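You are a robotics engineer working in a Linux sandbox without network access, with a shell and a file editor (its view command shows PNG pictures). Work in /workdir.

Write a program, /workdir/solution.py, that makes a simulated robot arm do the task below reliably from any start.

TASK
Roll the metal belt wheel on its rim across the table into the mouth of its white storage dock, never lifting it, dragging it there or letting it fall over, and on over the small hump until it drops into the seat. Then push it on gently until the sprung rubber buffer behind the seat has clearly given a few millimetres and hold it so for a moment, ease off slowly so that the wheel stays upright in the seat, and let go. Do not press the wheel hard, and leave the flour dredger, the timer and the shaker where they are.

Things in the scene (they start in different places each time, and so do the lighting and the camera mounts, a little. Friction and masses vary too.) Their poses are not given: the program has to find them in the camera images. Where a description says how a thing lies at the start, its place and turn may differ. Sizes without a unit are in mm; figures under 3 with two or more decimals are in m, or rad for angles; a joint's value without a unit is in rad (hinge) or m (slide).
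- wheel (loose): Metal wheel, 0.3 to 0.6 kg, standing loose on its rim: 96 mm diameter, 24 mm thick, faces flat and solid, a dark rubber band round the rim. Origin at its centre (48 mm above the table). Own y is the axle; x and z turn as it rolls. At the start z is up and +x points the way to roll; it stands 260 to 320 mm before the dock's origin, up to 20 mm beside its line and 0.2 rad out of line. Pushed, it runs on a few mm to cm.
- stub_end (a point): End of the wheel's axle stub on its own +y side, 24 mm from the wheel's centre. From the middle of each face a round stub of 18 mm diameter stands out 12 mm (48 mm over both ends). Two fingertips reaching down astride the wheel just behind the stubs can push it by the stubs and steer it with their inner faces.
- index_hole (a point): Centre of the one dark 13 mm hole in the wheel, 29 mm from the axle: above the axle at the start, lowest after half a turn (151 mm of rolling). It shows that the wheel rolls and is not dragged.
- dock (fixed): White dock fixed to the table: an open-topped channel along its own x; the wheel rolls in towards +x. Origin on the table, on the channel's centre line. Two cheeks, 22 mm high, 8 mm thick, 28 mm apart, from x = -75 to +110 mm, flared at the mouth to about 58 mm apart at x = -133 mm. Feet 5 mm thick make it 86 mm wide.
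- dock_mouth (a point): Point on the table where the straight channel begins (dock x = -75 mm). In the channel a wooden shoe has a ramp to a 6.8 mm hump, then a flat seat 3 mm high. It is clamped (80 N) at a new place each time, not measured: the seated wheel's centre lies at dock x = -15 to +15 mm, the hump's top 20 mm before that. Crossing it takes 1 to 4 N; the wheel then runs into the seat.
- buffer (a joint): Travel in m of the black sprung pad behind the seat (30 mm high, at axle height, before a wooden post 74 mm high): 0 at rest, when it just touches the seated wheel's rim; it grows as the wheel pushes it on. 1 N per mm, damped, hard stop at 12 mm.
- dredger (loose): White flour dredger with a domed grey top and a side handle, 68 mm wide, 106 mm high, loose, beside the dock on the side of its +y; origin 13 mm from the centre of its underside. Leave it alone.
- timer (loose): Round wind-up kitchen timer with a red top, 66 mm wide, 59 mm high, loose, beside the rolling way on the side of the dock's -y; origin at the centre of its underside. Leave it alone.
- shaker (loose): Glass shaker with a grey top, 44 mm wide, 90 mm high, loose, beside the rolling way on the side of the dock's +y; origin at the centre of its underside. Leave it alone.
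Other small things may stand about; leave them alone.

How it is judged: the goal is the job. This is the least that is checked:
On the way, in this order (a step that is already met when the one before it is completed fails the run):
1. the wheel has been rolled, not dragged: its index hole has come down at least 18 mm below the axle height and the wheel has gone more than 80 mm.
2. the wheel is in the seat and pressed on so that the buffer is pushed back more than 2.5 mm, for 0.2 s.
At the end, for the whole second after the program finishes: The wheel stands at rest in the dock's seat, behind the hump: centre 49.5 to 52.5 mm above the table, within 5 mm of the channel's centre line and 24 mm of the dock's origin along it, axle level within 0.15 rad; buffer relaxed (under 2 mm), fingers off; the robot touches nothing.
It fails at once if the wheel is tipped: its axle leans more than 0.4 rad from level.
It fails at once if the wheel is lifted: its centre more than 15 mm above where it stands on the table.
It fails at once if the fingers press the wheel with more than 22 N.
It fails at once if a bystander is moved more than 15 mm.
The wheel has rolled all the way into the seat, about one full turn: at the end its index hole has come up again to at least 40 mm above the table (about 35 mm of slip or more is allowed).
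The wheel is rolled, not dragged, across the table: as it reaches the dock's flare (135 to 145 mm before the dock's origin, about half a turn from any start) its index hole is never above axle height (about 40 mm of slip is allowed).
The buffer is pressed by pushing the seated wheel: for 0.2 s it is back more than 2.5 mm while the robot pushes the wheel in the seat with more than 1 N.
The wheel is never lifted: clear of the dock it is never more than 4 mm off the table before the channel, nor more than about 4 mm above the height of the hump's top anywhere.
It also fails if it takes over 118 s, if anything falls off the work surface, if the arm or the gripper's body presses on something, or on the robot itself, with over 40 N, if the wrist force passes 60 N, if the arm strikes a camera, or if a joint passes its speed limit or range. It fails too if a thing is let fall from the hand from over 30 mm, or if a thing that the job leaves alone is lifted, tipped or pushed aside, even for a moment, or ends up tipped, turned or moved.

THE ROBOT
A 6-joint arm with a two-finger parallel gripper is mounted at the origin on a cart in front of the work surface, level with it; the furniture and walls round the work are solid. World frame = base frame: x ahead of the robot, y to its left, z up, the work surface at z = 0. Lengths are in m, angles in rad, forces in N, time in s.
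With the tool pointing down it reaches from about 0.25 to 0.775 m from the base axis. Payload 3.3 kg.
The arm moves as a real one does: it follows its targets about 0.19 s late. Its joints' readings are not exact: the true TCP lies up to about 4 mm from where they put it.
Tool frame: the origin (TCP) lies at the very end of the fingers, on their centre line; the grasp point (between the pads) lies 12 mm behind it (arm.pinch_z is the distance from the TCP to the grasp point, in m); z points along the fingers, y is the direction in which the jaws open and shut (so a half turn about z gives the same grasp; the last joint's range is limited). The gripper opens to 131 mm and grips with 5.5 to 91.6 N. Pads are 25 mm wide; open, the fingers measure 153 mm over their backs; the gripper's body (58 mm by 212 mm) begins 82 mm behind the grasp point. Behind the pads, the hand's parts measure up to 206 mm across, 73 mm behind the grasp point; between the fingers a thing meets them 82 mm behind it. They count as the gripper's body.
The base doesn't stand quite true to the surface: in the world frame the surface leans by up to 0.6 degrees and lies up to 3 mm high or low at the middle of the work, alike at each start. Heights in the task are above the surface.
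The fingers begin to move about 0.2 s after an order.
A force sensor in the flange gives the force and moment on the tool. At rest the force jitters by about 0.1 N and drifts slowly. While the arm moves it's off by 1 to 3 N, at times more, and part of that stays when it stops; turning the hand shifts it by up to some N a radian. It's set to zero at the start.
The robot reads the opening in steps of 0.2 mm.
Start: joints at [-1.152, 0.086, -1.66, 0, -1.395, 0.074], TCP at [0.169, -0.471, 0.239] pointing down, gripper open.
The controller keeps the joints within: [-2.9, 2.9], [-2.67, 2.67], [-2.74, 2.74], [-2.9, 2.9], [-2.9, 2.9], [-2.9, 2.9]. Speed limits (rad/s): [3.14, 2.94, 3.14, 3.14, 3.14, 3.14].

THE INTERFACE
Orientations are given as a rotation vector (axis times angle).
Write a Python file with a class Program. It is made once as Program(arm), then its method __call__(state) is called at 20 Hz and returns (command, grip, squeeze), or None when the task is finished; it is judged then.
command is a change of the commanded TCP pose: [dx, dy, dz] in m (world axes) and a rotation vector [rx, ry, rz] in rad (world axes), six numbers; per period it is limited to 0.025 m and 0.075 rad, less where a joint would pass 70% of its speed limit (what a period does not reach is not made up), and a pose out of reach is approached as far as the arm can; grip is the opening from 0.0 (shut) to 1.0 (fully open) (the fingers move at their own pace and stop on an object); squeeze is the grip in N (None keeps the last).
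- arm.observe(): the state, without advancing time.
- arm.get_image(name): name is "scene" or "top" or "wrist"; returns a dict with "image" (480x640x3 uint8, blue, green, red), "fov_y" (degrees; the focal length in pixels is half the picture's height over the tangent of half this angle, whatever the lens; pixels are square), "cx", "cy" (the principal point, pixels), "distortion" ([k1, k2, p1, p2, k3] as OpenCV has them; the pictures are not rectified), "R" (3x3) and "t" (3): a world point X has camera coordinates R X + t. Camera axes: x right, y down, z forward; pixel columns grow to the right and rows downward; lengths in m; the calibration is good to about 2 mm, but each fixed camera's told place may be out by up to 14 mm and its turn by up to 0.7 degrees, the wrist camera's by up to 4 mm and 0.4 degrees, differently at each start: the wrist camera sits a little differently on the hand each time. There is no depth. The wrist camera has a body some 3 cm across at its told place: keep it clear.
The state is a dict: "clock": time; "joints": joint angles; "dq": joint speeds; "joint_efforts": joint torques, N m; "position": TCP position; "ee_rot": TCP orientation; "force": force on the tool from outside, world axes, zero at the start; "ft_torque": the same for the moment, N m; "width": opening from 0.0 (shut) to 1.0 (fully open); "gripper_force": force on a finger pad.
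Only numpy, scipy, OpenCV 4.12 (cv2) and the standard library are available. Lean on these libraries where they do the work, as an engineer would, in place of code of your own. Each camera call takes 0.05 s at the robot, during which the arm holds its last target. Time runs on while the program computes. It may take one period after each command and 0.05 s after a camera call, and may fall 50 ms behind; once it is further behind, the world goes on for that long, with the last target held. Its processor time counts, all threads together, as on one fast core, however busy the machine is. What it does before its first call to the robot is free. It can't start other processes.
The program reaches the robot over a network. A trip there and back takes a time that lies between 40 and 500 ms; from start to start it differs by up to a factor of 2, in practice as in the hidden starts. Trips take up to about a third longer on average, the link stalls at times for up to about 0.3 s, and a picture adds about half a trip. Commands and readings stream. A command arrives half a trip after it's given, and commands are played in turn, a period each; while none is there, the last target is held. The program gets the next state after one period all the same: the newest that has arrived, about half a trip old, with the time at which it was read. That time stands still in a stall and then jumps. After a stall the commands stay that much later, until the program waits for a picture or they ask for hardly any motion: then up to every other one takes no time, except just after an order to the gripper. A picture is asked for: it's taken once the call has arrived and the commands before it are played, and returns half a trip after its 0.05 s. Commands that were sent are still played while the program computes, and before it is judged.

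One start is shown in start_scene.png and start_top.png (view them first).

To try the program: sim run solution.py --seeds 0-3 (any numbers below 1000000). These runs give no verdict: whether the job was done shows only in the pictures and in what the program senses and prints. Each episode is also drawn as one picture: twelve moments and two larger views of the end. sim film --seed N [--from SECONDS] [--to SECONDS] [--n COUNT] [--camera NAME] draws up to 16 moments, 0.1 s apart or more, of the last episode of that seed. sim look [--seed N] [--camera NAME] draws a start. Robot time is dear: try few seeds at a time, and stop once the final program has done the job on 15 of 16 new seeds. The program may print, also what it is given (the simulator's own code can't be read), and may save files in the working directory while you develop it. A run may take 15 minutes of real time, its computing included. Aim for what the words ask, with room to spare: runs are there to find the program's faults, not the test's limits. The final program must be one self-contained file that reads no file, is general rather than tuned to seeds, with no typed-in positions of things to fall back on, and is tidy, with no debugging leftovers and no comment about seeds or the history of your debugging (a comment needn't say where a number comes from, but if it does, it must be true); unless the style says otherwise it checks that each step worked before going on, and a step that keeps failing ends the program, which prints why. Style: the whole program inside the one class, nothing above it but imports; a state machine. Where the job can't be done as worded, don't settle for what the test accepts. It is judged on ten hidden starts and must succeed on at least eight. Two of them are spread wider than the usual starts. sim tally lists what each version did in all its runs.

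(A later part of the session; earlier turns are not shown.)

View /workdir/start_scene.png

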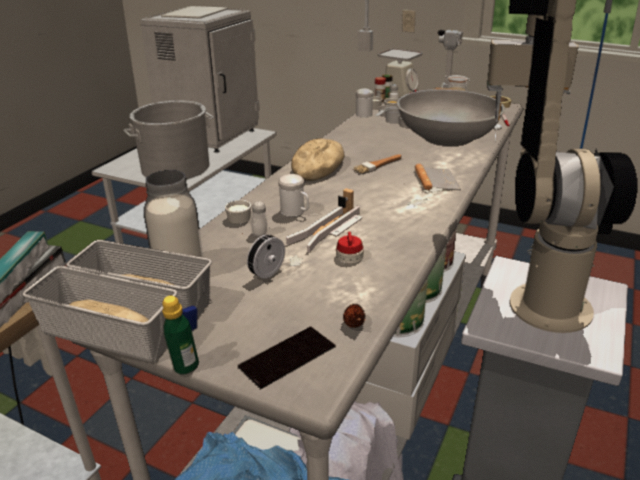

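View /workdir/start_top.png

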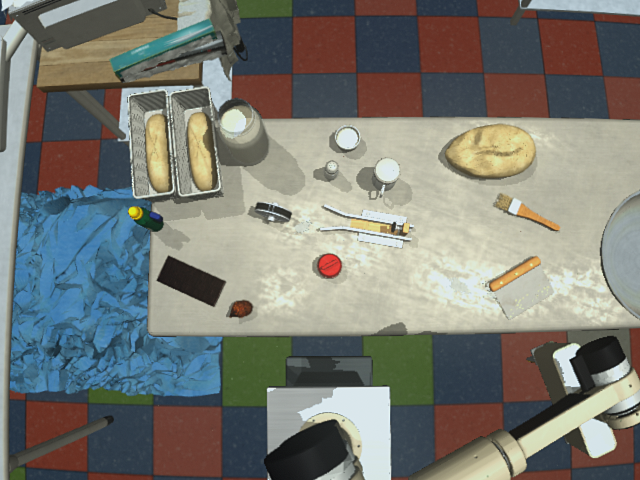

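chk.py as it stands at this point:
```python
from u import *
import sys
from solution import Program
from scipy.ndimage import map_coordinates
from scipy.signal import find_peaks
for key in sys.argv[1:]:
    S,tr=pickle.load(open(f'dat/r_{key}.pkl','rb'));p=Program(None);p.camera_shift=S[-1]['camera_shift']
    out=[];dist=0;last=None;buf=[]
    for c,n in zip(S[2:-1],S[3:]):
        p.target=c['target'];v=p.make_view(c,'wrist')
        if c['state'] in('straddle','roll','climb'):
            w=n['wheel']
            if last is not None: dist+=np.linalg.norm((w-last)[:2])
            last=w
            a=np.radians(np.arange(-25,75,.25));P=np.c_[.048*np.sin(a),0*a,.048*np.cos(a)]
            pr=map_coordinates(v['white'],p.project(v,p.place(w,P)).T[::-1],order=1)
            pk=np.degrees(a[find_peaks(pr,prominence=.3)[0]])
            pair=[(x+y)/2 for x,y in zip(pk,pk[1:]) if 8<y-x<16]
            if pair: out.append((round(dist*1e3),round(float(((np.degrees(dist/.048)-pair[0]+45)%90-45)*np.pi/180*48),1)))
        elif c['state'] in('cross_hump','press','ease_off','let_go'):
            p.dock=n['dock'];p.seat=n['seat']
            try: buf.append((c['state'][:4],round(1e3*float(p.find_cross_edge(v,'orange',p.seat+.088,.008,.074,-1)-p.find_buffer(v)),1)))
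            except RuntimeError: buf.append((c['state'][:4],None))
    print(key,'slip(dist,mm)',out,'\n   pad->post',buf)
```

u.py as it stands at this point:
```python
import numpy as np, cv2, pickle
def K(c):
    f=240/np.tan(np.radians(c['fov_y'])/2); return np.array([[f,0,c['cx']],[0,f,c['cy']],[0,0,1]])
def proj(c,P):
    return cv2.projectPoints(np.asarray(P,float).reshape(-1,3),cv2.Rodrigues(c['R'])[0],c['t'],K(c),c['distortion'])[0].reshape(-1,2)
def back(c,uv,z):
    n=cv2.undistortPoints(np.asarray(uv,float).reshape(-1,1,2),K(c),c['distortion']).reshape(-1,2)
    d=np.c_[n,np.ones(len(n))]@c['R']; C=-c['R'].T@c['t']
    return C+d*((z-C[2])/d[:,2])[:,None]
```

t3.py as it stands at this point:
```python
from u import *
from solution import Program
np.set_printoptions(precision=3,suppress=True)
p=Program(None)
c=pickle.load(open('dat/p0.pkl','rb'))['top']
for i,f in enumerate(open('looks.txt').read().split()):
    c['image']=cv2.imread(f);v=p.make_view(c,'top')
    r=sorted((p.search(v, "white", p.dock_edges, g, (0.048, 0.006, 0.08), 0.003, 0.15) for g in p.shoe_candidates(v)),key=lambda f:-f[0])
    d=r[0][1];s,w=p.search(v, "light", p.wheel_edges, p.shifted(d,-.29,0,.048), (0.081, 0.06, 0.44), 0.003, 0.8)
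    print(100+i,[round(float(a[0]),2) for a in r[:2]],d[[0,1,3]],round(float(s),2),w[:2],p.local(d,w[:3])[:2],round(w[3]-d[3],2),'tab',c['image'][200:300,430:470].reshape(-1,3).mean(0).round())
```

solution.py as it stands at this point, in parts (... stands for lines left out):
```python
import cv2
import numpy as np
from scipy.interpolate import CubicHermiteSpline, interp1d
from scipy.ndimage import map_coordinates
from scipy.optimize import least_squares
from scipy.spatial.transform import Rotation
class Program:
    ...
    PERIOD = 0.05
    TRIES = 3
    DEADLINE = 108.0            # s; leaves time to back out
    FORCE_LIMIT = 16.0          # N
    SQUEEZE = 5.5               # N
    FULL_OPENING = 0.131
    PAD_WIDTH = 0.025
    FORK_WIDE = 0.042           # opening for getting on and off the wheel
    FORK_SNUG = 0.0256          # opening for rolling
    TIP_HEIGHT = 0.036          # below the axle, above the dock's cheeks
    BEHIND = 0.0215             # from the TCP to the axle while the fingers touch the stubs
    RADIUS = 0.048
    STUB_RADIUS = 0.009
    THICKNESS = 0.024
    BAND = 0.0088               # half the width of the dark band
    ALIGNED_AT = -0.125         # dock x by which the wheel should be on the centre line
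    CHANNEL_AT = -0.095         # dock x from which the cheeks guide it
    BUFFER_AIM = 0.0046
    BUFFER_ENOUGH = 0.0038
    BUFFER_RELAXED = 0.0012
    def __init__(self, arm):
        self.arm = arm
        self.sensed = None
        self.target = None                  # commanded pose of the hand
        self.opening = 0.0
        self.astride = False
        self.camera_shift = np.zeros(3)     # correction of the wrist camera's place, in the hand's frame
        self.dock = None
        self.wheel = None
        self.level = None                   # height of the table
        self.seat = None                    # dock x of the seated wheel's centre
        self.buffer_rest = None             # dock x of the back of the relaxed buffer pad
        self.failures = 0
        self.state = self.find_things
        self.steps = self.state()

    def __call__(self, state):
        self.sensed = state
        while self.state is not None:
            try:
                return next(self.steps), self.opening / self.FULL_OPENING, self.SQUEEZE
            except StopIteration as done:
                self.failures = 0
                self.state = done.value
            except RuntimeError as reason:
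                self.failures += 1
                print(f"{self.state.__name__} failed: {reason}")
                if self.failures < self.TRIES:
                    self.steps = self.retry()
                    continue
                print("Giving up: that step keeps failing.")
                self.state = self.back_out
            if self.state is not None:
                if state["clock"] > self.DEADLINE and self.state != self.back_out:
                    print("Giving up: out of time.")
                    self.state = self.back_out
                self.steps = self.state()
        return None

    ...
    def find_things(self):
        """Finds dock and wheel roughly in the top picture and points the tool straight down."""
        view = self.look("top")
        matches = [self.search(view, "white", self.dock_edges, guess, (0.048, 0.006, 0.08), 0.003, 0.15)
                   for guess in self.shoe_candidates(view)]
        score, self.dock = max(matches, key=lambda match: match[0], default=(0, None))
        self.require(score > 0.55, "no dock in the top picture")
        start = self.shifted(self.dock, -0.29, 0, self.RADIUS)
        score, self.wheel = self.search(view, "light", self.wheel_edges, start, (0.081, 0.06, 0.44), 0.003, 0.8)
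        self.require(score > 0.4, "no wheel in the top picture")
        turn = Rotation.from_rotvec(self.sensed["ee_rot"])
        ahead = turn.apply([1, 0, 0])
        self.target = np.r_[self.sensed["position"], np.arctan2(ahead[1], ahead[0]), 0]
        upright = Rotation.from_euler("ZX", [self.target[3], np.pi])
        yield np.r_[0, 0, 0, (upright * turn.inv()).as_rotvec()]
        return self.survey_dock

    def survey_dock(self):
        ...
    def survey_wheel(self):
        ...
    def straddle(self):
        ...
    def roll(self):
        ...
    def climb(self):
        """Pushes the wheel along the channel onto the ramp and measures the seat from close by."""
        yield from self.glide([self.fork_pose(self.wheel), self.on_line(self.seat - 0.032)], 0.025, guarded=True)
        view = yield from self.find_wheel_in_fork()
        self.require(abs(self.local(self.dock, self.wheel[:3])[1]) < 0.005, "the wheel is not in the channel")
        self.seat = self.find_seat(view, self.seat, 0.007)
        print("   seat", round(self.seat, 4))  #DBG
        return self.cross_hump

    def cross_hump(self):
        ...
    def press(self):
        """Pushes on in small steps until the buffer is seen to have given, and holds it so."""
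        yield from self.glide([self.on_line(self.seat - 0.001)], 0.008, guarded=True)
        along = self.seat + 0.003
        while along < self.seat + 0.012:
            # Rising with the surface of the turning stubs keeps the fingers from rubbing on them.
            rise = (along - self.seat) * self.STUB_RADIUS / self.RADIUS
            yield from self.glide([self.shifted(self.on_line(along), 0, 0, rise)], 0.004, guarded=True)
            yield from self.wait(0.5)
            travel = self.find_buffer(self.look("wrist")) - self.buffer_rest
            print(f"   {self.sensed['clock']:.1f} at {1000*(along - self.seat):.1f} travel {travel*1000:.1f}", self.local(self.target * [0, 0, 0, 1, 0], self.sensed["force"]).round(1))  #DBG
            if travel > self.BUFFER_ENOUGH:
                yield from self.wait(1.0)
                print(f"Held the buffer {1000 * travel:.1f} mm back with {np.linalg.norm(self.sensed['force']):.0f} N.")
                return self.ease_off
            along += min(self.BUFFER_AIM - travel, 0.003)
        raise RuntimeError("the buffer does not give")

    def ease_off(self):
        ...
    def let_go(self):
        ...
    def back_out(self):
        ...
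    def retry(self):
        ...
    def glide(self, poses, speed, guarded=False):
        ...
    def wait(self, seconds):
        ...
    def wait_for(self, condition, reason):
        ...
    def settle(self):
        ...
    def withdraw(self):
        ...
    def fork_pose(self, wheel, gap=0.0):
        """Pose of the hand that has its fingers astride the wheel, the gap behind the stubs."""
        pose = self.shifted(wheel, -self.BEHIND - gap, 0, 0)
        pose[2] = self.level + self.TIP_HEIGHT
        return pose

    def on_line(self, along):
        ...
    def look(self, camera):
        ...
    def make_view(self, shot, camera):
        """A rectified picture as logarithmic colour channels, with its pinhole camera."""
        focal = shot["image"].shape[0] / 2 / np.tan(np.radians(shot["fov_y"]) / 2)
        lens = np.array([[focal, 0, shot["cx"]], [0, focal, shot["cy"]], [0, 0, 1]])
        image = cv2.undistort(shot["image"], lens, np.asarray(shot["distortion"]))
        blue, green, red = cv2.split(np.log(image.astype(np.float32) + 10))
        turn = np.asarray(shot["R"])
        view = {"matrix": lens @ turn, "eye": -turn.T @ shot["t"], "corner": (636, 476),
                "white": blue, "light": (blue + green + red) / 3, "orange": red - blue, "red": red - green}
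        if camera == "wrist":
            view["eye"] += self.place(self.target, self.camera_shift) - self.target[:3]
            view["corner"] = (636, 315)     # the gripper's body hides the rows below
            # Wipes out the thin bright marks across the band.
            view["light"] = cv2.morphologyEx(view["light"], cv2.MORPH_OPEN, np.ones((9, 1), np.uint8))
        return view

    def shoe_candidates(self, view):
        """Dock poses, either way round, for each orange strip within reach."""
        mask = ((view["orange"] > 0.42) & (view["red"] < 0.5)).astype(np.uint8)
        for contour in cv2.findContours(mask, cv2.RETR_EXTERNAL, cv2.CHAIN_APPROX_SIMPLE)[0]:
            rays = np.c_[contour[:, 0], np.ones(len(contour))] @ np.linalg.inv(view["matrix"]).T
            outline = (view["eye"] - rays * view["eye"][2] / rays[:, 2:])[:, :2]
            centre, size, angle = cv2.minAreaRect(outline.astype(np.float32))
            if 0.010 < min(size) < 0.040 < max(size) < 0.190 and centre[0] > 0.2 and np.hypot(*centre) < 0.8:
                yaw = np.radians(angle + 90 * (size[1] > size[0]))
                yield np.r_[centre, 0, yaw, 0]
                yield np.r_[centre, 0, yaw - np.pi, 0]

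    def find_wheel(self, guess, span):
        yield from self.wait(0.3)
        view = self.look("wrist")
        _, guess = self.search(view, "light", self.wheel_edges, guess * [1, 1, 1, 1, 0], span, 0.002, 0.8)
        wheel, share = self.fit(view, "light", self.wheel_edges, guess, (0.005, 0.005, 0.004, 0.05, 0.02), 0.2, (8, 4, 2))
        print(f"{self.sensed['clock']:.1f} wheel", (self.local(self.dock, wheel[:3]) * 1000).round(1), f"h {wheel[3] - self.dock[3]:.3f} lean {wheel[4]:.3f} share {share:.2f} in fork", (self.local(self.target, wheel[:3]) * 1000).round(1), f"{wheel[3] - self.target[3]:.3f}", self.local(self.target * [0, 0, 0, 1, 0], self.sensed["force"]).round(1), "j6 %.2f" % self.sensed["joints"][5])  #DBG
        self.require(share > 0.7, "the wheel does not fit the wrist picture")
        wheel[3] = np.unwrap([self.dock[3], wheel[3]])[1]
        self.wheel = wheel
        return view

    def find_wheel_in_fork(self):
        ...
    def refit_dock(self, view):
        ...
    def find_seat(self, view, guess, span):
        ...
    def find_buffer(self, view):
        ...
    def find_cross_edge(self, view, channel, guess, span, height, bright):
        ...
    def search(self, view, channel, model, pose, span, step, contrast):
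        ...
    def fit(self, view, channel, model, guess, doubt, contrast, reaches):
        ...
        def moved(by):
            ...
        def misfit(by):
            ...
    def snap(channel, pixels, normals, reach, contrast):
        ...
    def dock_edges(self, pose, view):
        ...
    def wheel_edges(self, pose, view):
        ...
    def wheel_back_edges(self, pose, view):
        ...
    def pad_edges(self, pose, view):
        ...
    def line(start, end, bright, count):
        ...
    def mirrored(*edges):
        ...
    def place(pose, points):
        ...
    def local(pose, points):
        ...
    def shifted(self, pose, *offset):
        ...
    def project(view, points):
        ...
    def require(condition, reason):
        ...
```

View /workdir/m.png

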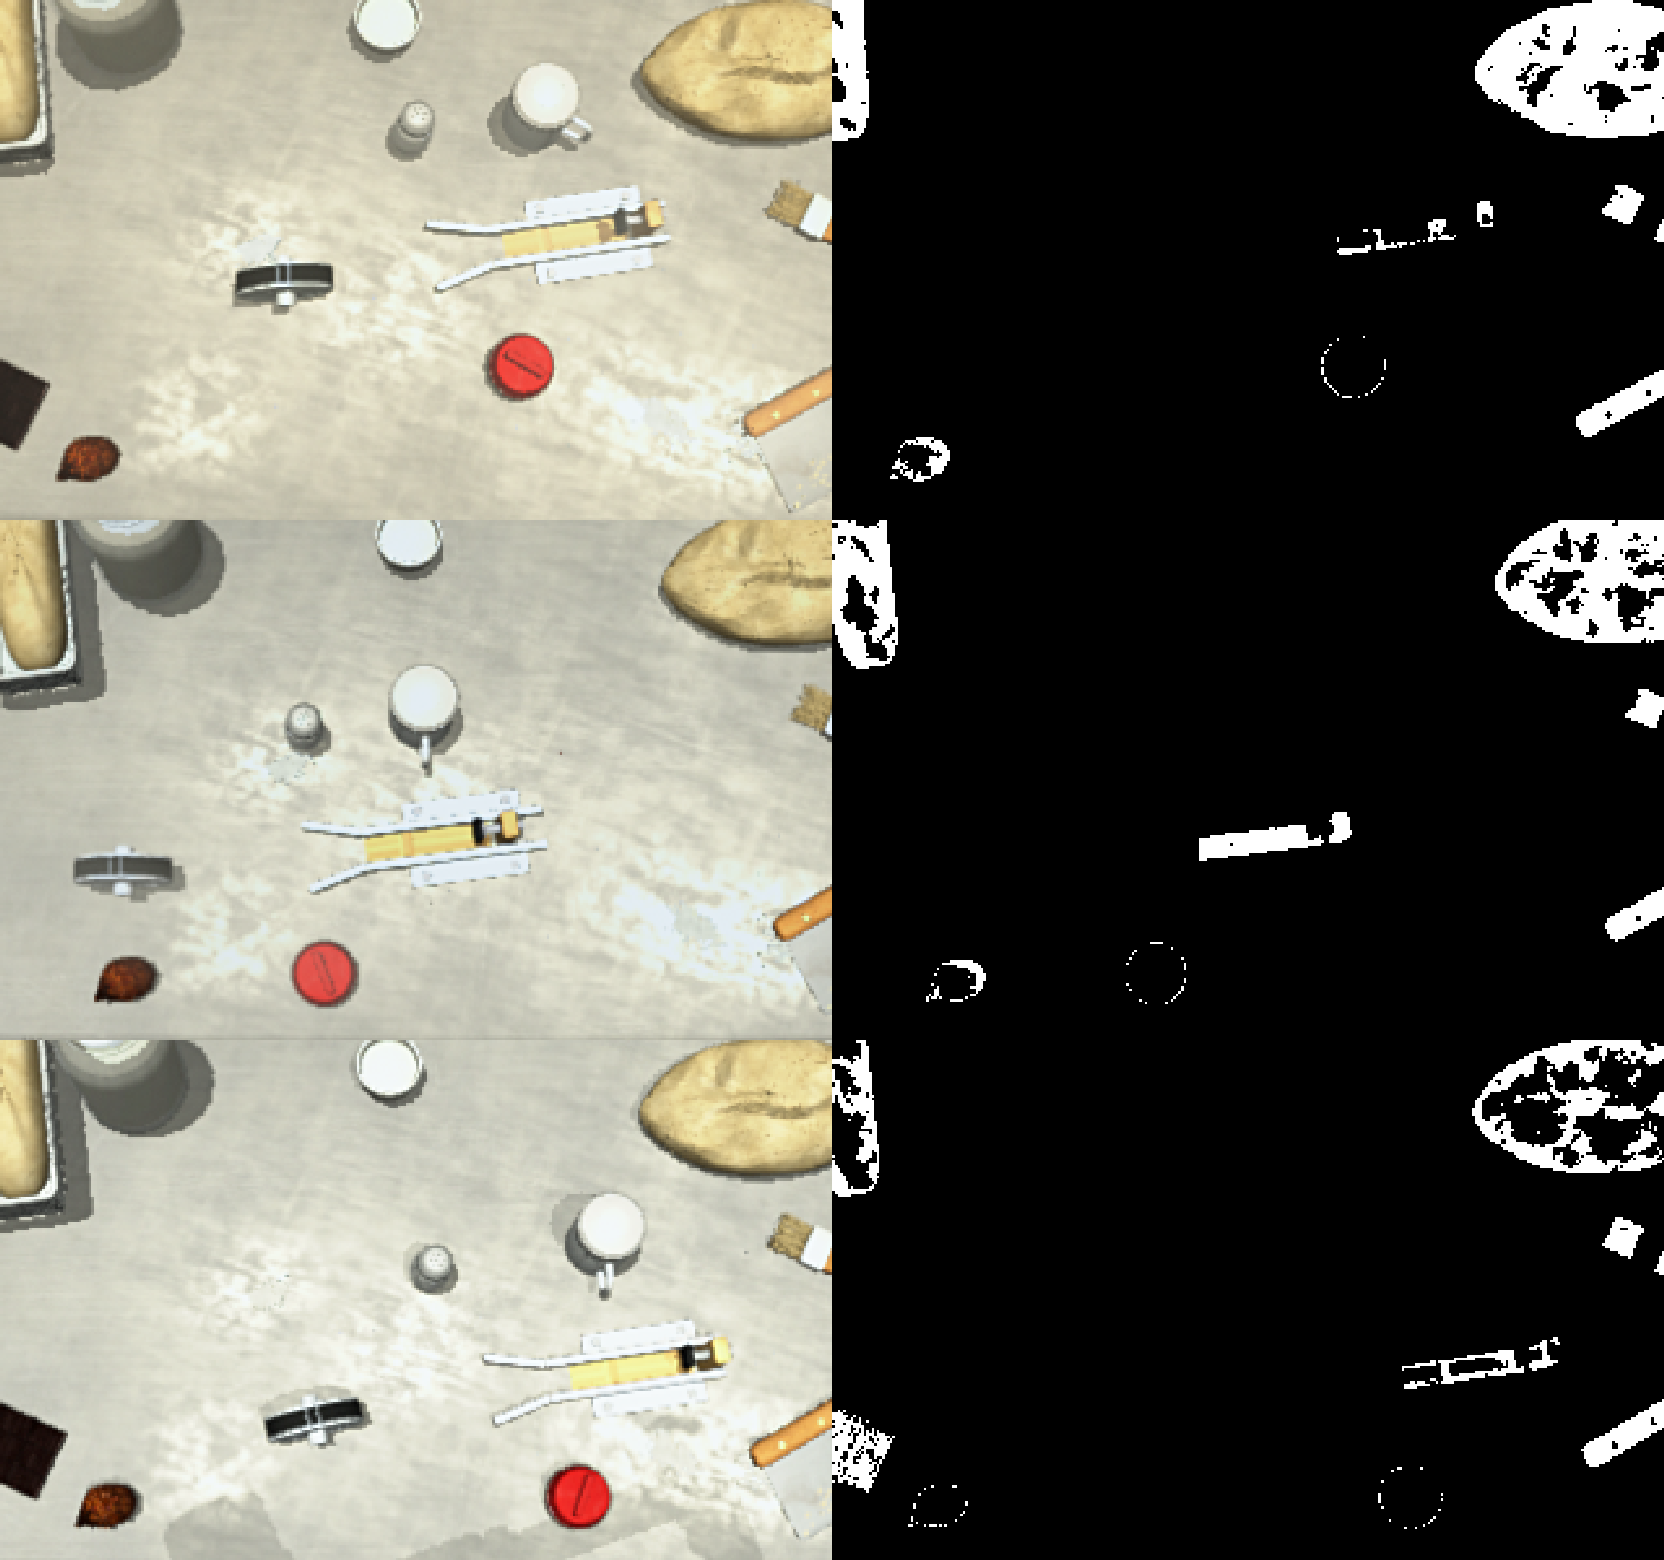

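```bash
cd /workdir; python3 - <<'E'
s=open('solution.py').read()
old=s[s.index('        """Dock poses, either way round'):s.index('    def find_wheel(self')]
new='''        """Dock poses, either way round, for each pale to deep orange strip within reach."""
        for least in (0.2, 0.3, 0.45):
            mask = ((view["orange"] > least) & (view["red"] < 0.5)).astype(np.uint8)
            mask = cv2.morphologyEx(mask, cv2.MORPH_OPEN, np.ones((3, 3), np.uint8))
            for contour in cv2.findContours(mask, cv2.RETR_LIST, cv2.CHAIN_APPROX_SIMPLE)[0]:
                rays = np.c_[contour[:, 0], np.ones(len(contour))] @ np.linalg.inv(view["matrix"]).T
                outline = (view["eye"] - rays * view["eye"][2] / rays[:, 2:])[:, :2]
                centre, size, angle = cv2.minAreaRect(outline.astype(np.float32))
                if 0.012 < min(size) < 0.040 and 0.05 < max(size) < 0.19 and centre[0] > 0.2 and np.hypot(*centre) < 0.8:
                    yaw = np.radians(angle + 90 * (size[1] > size[0]))
                    yield np.r_[centre, 0, yaw, 0]
                    yield np.r_[centre, 0, yaw - np.pi, 0]

'''
s=s.replace(old,new)
s=s.replace("(0.081, 0.06, 0.44), 0.003, 0.8)","(0.081, 0.06, 0.44), 0.003, 0.6)")
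s=s.replace("(636, 315)     #","(636, 300)     #")
s=s.replace('''        self.failures = 0
        self.state = self.find_things''','''        self.behind = self.BEHIND           # as the camera sees it
        self.failures = 0
        self.state = self.find_things''')
s=s.replace("pose = self.shifted(wheel, -self.BEHIND - gap, 0, 0)","pose = self.shifted(wheel, -self.behind - gap, 0, 0)")
s=s.replace('''        self.seat = self.find_seat(view, self.seat, 0.007)
''','''        self.seat = self.find_seat(view, self.seat, 0.007)
        # On the ramp the wheel leans on the fingers.
        self.behind = np.clip(self.local(self.target, self.wheel[:3])[0], self.BEHIND - 0.003, self.BEHIND + 0.003)
''')
s=s.replace("along = self.seat + 0.003\n","along = self.seat + 0.0035\n")
open('solution.py','w').write(s)
w=open('wrap.txt').read()
w=w.replace("        out=super().__call__(st)\n","        if not self._tr and not hasattr(self,'_s0'): self._s0=self.arm.get_image('scene')\n        out=super().__call__(st)\n")
w=w.replace("            key=","            self._shots[-1]['first']=self._s0['image']\n            key=")
open('wrap.txt','w').write(w)
E
sed -i 's/0.003, 0.8)/0.003, 0.6)/; s/^for i,f in/import time\nfor i,f in/; s/^    c\[.image.\]=/    t=time.time();c["image"]=/; s/,.tab.,c.*/,len(r),round(time.time()-t,2))/; s/for a in r\[:2\]\]/for a in r[:1]+[b for b in r if np.linalg.norm(b[1]-r[0][1])>.2][:1]]/' t3.py; python3 t3.py
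```

```bash
cd /workdir; cat solution.py wrap.txt > dev.py; sim run dev.py --seeds 101,115,116,131 | tee log1.txt; python3 chk.py $(awk '/saved/{print $2}' log1.txt)
```

```text
100 [0.84, 0.49] [ 0.479 -0.063 -1.788] 0.79 [0.551 0.206] [-0.278  0.012] 0.08 20 0.33
101 [0.84, 0.47] [ 0.462 -0.103 -1.559] 0.9 [0.48  0.154] [-0.257  0.021] 0.16 22 0.2
102 [0.91, 0.54] [ 0.489 -0.178 -1.645] 0.88 [0.526 0.107] [-0.287  0.015] 0.2 14 0.16
103 [0.77, 0.41] [ 0.442 -0.265 -1.442] 0.93 [0.397 0.039] [-0.308 -0.006] 0.08 16 0.18
104 [0.95, 0.5] [ 0.434 -0.058 -1.732] 0.95 [0.486 0.209] [-0.272  0.009] 0.04 16 0.18
105 [0.84, 0.46] [ 0.497 -0.172 -1.569] 0.89 [0.509 0.133] [-0.305  0.012] 0.08 12 0.16
106 [0.95, 0.46] [ 0.56  -0.234 -1.626] 0.93 [0.574 0.074] [-0.308 -0.003] -0.08 20 0.18
107 [0.92, 0.49] [ 0.447 -0.137 -1.483] 0.93 [0.417 0.17 ] [-0.308 -0.003] -0.12 18 0.18
108 [0.94, 0.48] [ 0.481 -0.102 -1.67 ] 0.94 [0.514 0.207] [-0.311  0.003] -0.0 22 0.19
109 [0.94, 0.49] [ 0.432 -0.046 -1.68 ] 0.91 [0.454 0.258] [-0.305 -0.012] 0.04 22 0.18
110 [0.99, 0.54] [ 0.53  -0.107 -1.629] 0.93 [0.527 0.153] [-0.26  -0.018] -0.16 20 0.17
111 [0.98, 0.54] [ 0.459 -0.14  -1.506] 0.93 [0.451 0.174] [-0.314  0.012] -0.12 14 0.15
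112 [0.98, 0.49] [ 0.524 -0.23  -1.767] 0.92 [0.594 0.046] [-0.284  0.015] -0.08 18 0.16
113 [0.82, 0.42] [ 0.479 -0.181 -1.557] 0.9 [0.478 0.073] [-0.254  0.003] -0.2 24 0.17
114 [0.95, 0.5] [ 0.568 -0.263 -1.509] 0.92 [0.551 0.014] [-0.278  0.   ] 0.16 28 0.2
115 [0.85, 0.41] [ 0.454 -0.085 -1.461] 0.74 [0.429 0.223] [-0.308  0.009] -0.12 20 0.19
116 [0.96, 0.5] [ 0.536 -0.213 -1.446] 0.86 [0.495 0.065] [-0.281 -0.006] -0.08 16 0.18
117 [0.95, 0.44] [ 0.418 -0.177 -1.673] 0.87 [0.457 0.116] [-0.296  0.009] -0.12 20 0.18
118 [0.93, 0.51] [ 0.434 -0.088 -1.726] 0.85 [0.491 0.217] [-0.311  0.009] -0.04 18 0.18
119 [0.87, 0.45] [ 0.422 -0.017 -1.701] 0.89 [0.468 0.291] [-0.311  0.006] -0.0 20 0.18
120 [0.87, 0.46] [ 0.469 -0.12  -1.525] 0.91 [0.459 0.161] [-0.281  0.003] 0.2 18 0.19
121 [0.96, 0.47] [ 0.517 -0.179 -1.553] 0.75 [0.516 0.084] [-0.263  0.003] -0.12 20 0.2
122 [0.96, 0.5] [ 0.485 -0.125 -1.685] 0.82 [0.53  0.159] [-0.287  0.012] 0.2 26 0.23
123 [0.98, 0.55] [ 0.517 -0.172 -1.733] 0.91 [0.578 0.087] [-0.266  0.018] 0.12 20 0.2
124 [0.91, 0.47] [ 0.448 -0.209 -1.476] 0.93 [0.415 0.049] [-0.26  -0.009] -0.04 22 0.19
125 [0.97, 0.48] [ 0.524 -0.218 -1.733] 0.81 [0.58  0.048] [-0.272  0.012] -0.08 12 0.17
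126 [0.97, 0.51] [ 0.581 -0.159 -1.384] 0.92 [0.538 0.146] [-0.308  0.015] -0.0 20 0.2
127 [0.99, 0.49] [ 0.553 -0.289 -1.423] 0.89 [ 0.532 -0.008] [-0.281  0.021] -0.12 16 0.18
128 [0.96, 0.45] [ 0.553 -0.237 -1.589] 0.93 [0.579 0.043] [-0.281  0.021] -0.04 18 0.18
129 [0.98, 0.59] [ 0.435 -0.13  -1.46 ] 0.96 [0.423 0.142] [-0.272  0.018] 0.16 20 0.19
130 [0.97, 0.5] [ 0.598 -0.235 -1.609] 0.91 [0.591 0.049] [-0.284 -0.018] 0.08 20 0.19
131 [0.98, 0.51] [ 0.591 -0.101 -1.758] 0.81 [0.652 0.145] [-0.254  0.015] 0.08 18 0.19
132 [0.98, 0.54] [ 0.482 -0.18  -1.468] 0.95 [0.456 0.097] [-0.278  0.003] 0.2 20 0.19
133 [0.96, 0.47] [ 0.49  -0.155 -1.539] 0.81 [0.496 0.144] [-0.299  0.015] 0.04 18 0.19
134 [0.96, 0.46] [ 0.443 -0.238 -1.474] 0.95 [0.429 0.034] [-0.272  0.012] -0.12 18 0.19
135 [0.93, 0.53] [ 0.543 -0.156 -1.416] 0.78 [0.515 0.14 ] [-0.296  0.018] 0.16 26 0.22
136 [0.92, 0.5] [ 0.53  -0.2   -1.671] 0.87 [0.576 0.078] [-0.281  0.018] -0.16 20 0.19
137 [0.97, 0.47] [ 0.561 -0.277 -1.522] 0.91 [0.549 0.013] [-0.29   0.003] -0.16 16 0.18
138 [0.96, 0.52] [ 0.498 -0.251 -1.427] 0.8 [0.467 0.025] [-0.278  0.009] -0.16 30 0.22
139 [0.95, 0.5] [ 0.416 -0.091 -1.787] 0.84 [0.494 0.208] [-0.308  0.012] 0.12 18 0.18
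140 [0.98, 0.52] [ 0.435 -0.08  -1.714] 0.94 [0.472 0.201] [-0.284 -0.003] -0.12 18 0.18
141 [0.99, 0.53] [ 0.421 -0.015 -1.73 ] 0.94 [0.463 0.263] [-0.281 -0.003] 0.04 22 0.2
142 [0.96, 0.5] [ 0.536 -0.103 -1.423] 0.88 [0.489 0.155] [-0.263 -0.009] -0.04 20 0.2
143 [0.94, 0.45] [ 0.464 -0.232 -1.518] 0.82 [0.448 0.027] [-0.26  -0.003] -0.04 18 0.18
144 [0.86, 0.47] [ 0.46  -0.183 -1.738] 0.81 [0.532 0.117] [-0.308  0.021] -0.0 18 0.19
145 [0.98, 0.48] [ 0.602 -0.114 -1.739] 0.93 [0.639 0.155] [-0.272 -0.009] -0.08 18 0.2
146 [0.96, 0.46] [ 0.444 -0.199 -1.63 ] 0.85 [0.447 0.107] [-0.305 -0.015] -0.16 22 0.2
147 [0.97, 0.49] [ 0.507 -0.065 -1.549] 0.96 [0.488 0.234] [-0.299 -0.012] -0.04 22 0.19
```

```text
seed 101: ran (62.62 s, 0.32 s of it while the program computed)
  peaks (forces smoothed over 0.04 s; joint_speed as a share of its limit): {'wrist_N': 6.4, 'joint_speed': 0.19}
  printed:
    dock [ 0.5032 -0.1239 -0.003  -1.5346  0.    ] 1.0 shift [ 0.0012  0.002  -0.    ] seat -0.0041
    8.7 wheel [-264.    14.4   45. ] h 0.189 lean 0.005 share 1.00 in fork [  33.8   -1.7 -116. ] 0.012 [-0.1  0.5  0.3] j6 1.76
    10.5 wheel [-264.    14.6   48.1] h 0.189 lean 0.004 share 1.00 in fork [ 29.6   0.2 -71.9] -0.000 [-0.7  0.6  0.4] j6 1.74
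    13.4 wheel [-263.8   15.1   48.8] h 0.189 lean 0.004 share 1.00 in fork [29.8  0.4 12.8] -0.000 [-0.8  0.6 -0.1] j6 1.74
       plan 12 -> y 16.7 h 0.078 lead -0.064
    17.6 wheel [-250.4   16.7   48.7] h 0.089 lean 0.001 share 1.00 in fork [22.8  1.4 12.7] 0.076 [-1.3  0.   0.3] j6 1.88
       plan 12 -> y 17.2 h -0.012 lead -0.064
    20.0 wheel [-237.1   17.1   48.7] h -0.010 lean 0.005 share 1.00 in fork [22.8  1.4 12.7] 0.065 [-1.3  1.5 -0. ] j6 1.94
       plan 12 -> y 16.5 h -0.093 lead -0.064
    22.1 wheel [-223.6   16.6   48.9] h -0.076 lean 0.005 share 1.00 in fork [23.   1.7 12.9] 0.081 [-1.8  0.9  1.8] j6 2.00
       plan 12 -> y 15.2 h -0.149 lead -0.064
    24.3 wheel [-210.2   15.3   49. ] h -0.135 lean 0.003 share 1.00 in fork [22.8  1.8 13. ] 0.078 [-1.8  1.7  1. ] j6 2.03
       plan 13 -> y 13.1 h -0.198 lead -0.064
    26.5 wheel [-195.9   13.2   48.8] h -0.186 lean 0.004 share 1.00 in fork [22.9  1.9 12.8] 0.076 [-1.6  1.7  0.7] j6 2.05
       refit [0.1 0.5 0. ] 0.0001 0.97
       plan 17 -> y 9.0 h -0.233 lead -0.064
    28.8 wheel [-177.3    8.9   49. ] h -0.223 lean 0.001 share 1.00 in fork [22.7  1.7 13. ] 0.074 [-1.6  1.8  0.3] j6 2.05
       refit [0.1 0.  0. ] -0.0 0.98
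       plan 22 -> y 4.2 h -0.191 lead 0.051
    31.7 wheel [-154.5    3.7   48.9] h -0.206 lean 0.003 share 1.00 in fork [22.4 -1.5 12.9] -0.067 [-2.5  1.2  1.1] j6 1.85
       refit [0.1 0.  0. ] -0.0001 0.98
       plan 12 -> y 1.7 h -0.125 lead 0.064
    33.8 wheel [-141.5    1.6   48.7] h -0.129 lean 0.005 share 1.00 in fork [22.5 -1.4 12.7] -0.068 [-1.9  1.   1.3] j6 1.75
       refit [0.7 0.1 0. ] -0.0001 0.96
       plan 13 -> y 0.3 h -0.060 lead 0.064
    35.9 wheel [-128.4    0.3   48.9] h -0.066 lean 0.005 share 1.00 in fork [22.3 -1.4 12.9] -0.070 [-1.9  0.5  0.9] j6 1.66
       refit [0.  0.1 0. ] 0.0002 1.0
       plan 20 -> y -0.4 h -0.005 lead 0.064
    38.2 wheel [-107.9   -0.6   49.2] h -0.009 lean 0.004 share 1.00 in fork [22.4 -1.6 13.2] -0.068 [-0.8  0.7  1.7] j6 1.56
       plan 22 -> y -0.5 h 0.014 lead 0.037
    40.6 wheel [-85.2  -0.8  49.1] h 0.009 lean 0.008 share 1.00 in fork [22.1 -1.2 13.1] -0.042 [-0.5  0.1 -0.4] j6 1.52
    44.0 wheel [-36.2  -0.2  55.9] h 0.003 lean 0.006 share 1.00 in fork [21.4 -0.2 19.9] 0.003 [-1.4  0.5  0.6] j6 1.48
       seat -0.0046
       crossed 0.86 [0.0034 0.     0.051 ] rest 0.0544
       51.1 at 3.5 travel 4.1 [-7.3  0.7  2.1]
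    Held the buffer 4.1 mm back with 8 N.
       eased travel 0.0 [-0.2  0.5 -0.2]
       final -2.0 -0.5 0.005 1.00 j6 1.454226512477302
    Done: the wheel stands in the seat.
    saved 24829
seed 115: ran (54.64 s, 0.24 s of it while the program computed)
  peaks (forces smoothed over 0.04 s; joint_speed as a share of its limit): {'wrist_N': 7.4, 'joint_speed': 0.2}
  printed:
    dock [ 0.4922 -0.0879 -0.0074 -1.4474  0.    ] 0.97 shift [-0.0022  0.0015 -0.    ] seat -0.0128
    8.3 wheel [-312.5    2.9   45.7] h -0.114 lean 0.008 share 1.00 in fork [  38.1    4.2 -119.7] 0.003 [ 0.3  1.2 -0.2] j6 2.16
    10.0 wheel [-313.     3.    46.6] h -0.114 lean 0.007 share 1.00 in fork [ 29.    0.1 -74.1] -0.000 [-0.8 -0.   0.2] j6 2.14
    12.8 wheel [-313.5    3.2   48.7] h -0.115 lean 0.008 share 1.00 in fork [29.   0.2 12.7] -0.000 [-0.7  0.5  0.6] j6 2.14
       plan 30 -> y 0.5 h -0.064 lead 0.064
    17.0 wheel [-282.1    0.3   49. ] h -0.076 lean 0.008 share 1.00 in fork [22.8 -1.6 13. ] -0.075 [-2.   0.4  2.5] j6 1.96
       plan 30 -> y -1.2 h -0.028 lead 0.064
    19.6 wheel [-250.6   -1.4   48.9] h -0.038 lean 0.006 share 1.00 in fork [22.9 -1.7 12.9] -0.074 [-1.8  1.   2.1] j6 1.87
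       plan 30 -> y -1.9 h 0.004 lead 0.064
    22.3 wheel [-219.1   -2.    48.8] h -0.005 lean 0.009 share 1.00 in fork [23.  -1.6 12.8] -0.073 [-1.   0.6  2.3] j6 1.78
       plan 30 -> y -1.6 h 0.028 lead 0.052
    24.9 wheel [-187.7   -1.8   48.9] h 0.012 lean 0.010 share 1.00 in fork [22.8 -1.4 12.9] -0.068 [-0.7  0.6  1.2] j6 1.70
       refit [-0.4 -0.8  0. ] -0.0 0.7
       plan 30 -> y -0.4 h 0.022 lead 0.016
    27.6 wheel [-156.2   -0.3   49. ] h 0.003 lean 0.009 share 1.00 in fork [22.7 -0.3 13. ] -0.035 [-0.8  1.3  0.2] j6 1.68
       refit [-0.3  0.1  0. ] -0.0001 0.65
       plan 22 -> y -0.3 h 0.010 lead 0.010
    29.7 wheel [-133.1   -0.3   49.1] h 0.003 lean 0.007 share 1.00 in fork [22.3 -0.2 13.1] -0.017 [-0.8  0.4 -0.3] j6 1.65
       refit [0.6 0.1 0. ] -0.0005 0.86
       plan 22 -> y -0.3 h 0.011 lead 0.011
    31.8 wheel [-110.7   -0.    49.2] h 0.001 lean 0.010 share 1.00 in fork [22.4  0.  13.2] -0.020 [-1.8  0.4  0.4] j6 1.60
       refit [-0.2  0.1  0. ] -0.0001 0.88
       plan 22 -> y -0.1 h 0.004 lead 0.004
    33.9 wheel [-87.9  -0.2  49.2] h 0.005 lean 0.005 share 1.00 in fork [22.1 -0.1 13.2] -0.003 [-1.   0.7  0.3] j6 1.56
    36.8 wheel [-44.3   0.5  55.9] h 0.002 lean 0.005 share 1.00 in fork [21.9  0.5 19.9] 0.002 [-2.2  0.5  1.4] j6 1.48
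       seat -0.0133
       crossed 0.88 [-0.0053  0.002   0.051 ] rest 0.054
       43.6 at 3.5 travel 4.5 [-7.8  0.6  1.8]
    Held the buffer 4.5 mm back with 8 N.
       eased travel 0.0 [-0.6  0.7  0.3]
       final -2.1 0.4 0.008 1.00 j6 1.4592692695278957
    Done: the wheel stands in the seat.
    saved 6087
seed 116: ran (56.73 s, 0.26 s of it while the program computed)
  peaks (forces smoothed over 0.04 s; joint_speed as a share of its limit): {'wrist_N': 8.51, 'joint_speed': 0.17}
  printed:
    dock [ 0.5881 -0.2428 -0.003  -1.3993  0.    ] 1.0 shift [-0.0028 -0.0005 -0.    ] seat 0.0027
    7.7 wheel [-284.4  -11.2   45.7] h -0.076 lean 0.005 share 1.00 in fork [  54.7    2.  -115.3] 0.012 [ 1.5 -0.2  1.4] j6 1.73
    9.3 wheel [-284.4  -10.8   45.8] h -0.076 lean 0.004 share 1.00 in fork [ 29.5   0.4 -74.8] 0.000 [1.3 0.2 0.4] j6 1.67
    12.1 wheel [-284.6  -10.4   49.9] h -0.076 lean 0.004 share 1.00 in fork [29.3  0.4 13.9] 0.000 [1.4 0.5 0.2] j6 1.67
       plan 18 -> y -11.1 h -0.004 lead 0.064
    15.9 wheel [-263.9  -11.2   50.1] h -0.014 lean 0.005 share 1.00 in fork [23.7 -1.6 14.1] -0.074 [-0.2  0.9  0.8] j6 1.48
       plan 21 -> y -10.7 h 0.055 lead 0.064
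    18.3 wheel [-240.8  -10.2   49.9] h 0.050 lean 0.007 share 1.00 in fork [24.  -1.1 13.9] -0.069 [-1.1  0.2  0.7] j6 1.38
       plan 28 -> y -7.8 h 0.107 lead 0.064
    20.9 wheel [-210.1   -7.4   50.1] h 0.107 lean 0.007 share 1.00 in fork [23.8 -1.4 14.1] -0.063 [-0.5  0.3  0.7] j6 1.27
       plan 30 -> y -4.0 h 0.115 lead 0.012
    23.6 wheel [-178.4   -3.6   50.5] h 0.100 lean 0.004 share 1.00 in fork [23.2 -0.1 14.5] -0.027 [ 0.8  0.1 -0.1] j6 1.26
       refit [ 0.  -0.7  0. ] -0.0002 1.0
       plan 22 -> y -1.2 h 0.062 lead -0.061
    26.2 wheel [-153.6   -0.8   50.2] h 0.072 lean 0.006 share 1.00 in fork [24.3  1.7 14.2] 0.071 [-1.   0.9  2.8] j6 1.34
       refit [0. 0. 0.] -0.0004 1.0
       plan 22 -> y 0.0 h 0.016 lead -0.064
    28.6 wheel [-128.8    0.2   50.4] h 0.024 lean 0.010 share 1.00 in fork [24.2  1.7 14.4] 0.072 [-0.7  1.8  2.6] j6 1.35
       refit [0.5 0.2 0. ] -0.0002 0.95
       plan 22 -> y 0.2 h -0.000 lead -0.039
    30.9 wheel [-103.7    0.9   50.8] h 0.027 lean 0.014 share 1.00 in fork [25.   1.7 14.8] 0.066 [0.4 1.  1.6] j6 1.30
       plan 22 -> y 0.8 h -0.022 lead -0.064
    33.3 wheel [-78.8   0.8  50.7] h -0.017 lean 0.018 share 1.00 in fork [24.4  1.6 14.7] 0.069 [-1.   2.   3.4] j6 1.31
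    37.0 wheel [-28.2   0.7  57.9] h 0.014 lean 0.020 share 1.00 in fork [22.6  0.7 21.9] 0.014 [-2.1  4.2  5.2] j6 1.14
       seat 0.0017
       crossed 0.83 [ 0.0117 -0.      0.051 ] rest 0.0554
       43.5 at 3.5 travel 3.1 [-6.   2.3 -1. ]
       45.2 at 5.0 travel 4.3 [-6.7  3.1 -2.2]
    Held the buffer 4.3 mm back with 8 N.
       eased travel -1.5 [0.8 0.2 0.6]
       final -2.7 -0.4 0.006 1.00 j6 1.1257361855282404
    Done: the wheel stands in the seat.
    saved 19080
seed 131: stopped at 9.63 s: the arm or the gripper's body pressed on something with over 40 N (gripper body/arm wrist3 on flour_c0) (9.63 s, 0.29 s of it while the program computed)
  peaks (forces smoothed over 0.04 s; joint_speed as a share of its limit): {'wrist_N': 41.77, 'joint_speed': 0.18}
  printed:
    dock [ 0.6113 -0.0986 -0.0043 -1.7112  0.    ] 0.98 shift [-0.0015  0.0002 -0.    ] seat -0.0109
    8.6 wheel [-260.9   15.6   48.7] h 0.053 lean 0.007 share 1.00 in fork [  39.1    4.5 -113.6] -0.020 [ 0.6 -1.7 -0.4] j6 1.98
seed 101 drawn, picture: /workdir/pics/film_11_101.png
seed 115 drawn, picture: /workdir/pics/film_11_115.png
seed 116 drawn, picture: /workdir/pics/film_11_116.png
seed 131 drawn, picture: /workdir/pics/film_11_131.png
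4 run
24829 slip(dist,mm) [(0, -0.1), (13, 0.2), (27, 0.4), (40, 0.3), (54, 0.1), (68, 0.5), (87, 0.1), (111, 0.1), (124, 0.2), (158, 0.2), (181, 0.1), (230, -1.1)] 
   pad->post [('cros', None), ('pres', 29.3), ('ease', 33.3), ('let_', 33.6)]
6087 slip(dist,mm) [(0, 0.3), (31, -0.0), (95, 0.3), (126, -0.5), (157, 0.0), (180, -0.3), (203, -0.5), (225, -0.5), (269, -1.3)] 
   pad->post [('cros', None), ('pres', 29.1), ('ease', None), ('let_', 33.8)]
19080 slip(dist,mm) [(0, 0.0), (21, -0.1), (44, 0.3), (75, 0.1), (107, -0.4), (156, 0.1), (182, -0.3), (257, -1.1)] 
   pad->post [('cros', None), ('pres', 29.1), ('pres', 27.9), ('ease', None), ('let_', 33.9)]
```

View /workdir/pics/film_11_131.png

```bash
cd /workdir; python3 -c "
from u import *
d=pickle.load(open('dat/p0.pkl','rb'))
L,_=pickle.load(open('dat/p1.pkl','rb'))
a=cv2.resize(d['top']['image'][70:230,110:310],None,fx=4,fy=4,interpolation=cv2.INTER_CUBIC)
b=cv2.resize(L[6]['image'][130:290,150:350],None,fx=4,fy=4,interpolation=cv2.INTER_CUBIC)
c=cv2.resize(d['scene']['image'][150:310,80:280],None,fx=4,fy=4,interpolation=cv2.INTER_CUBIC)
cv2.imwrite('m.png',np.vstack([np.hstack([a,b]),np.hstack([c,cv2.resize(L[3]['image'],(800,640))])]))"
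```

View /workdir/m.png

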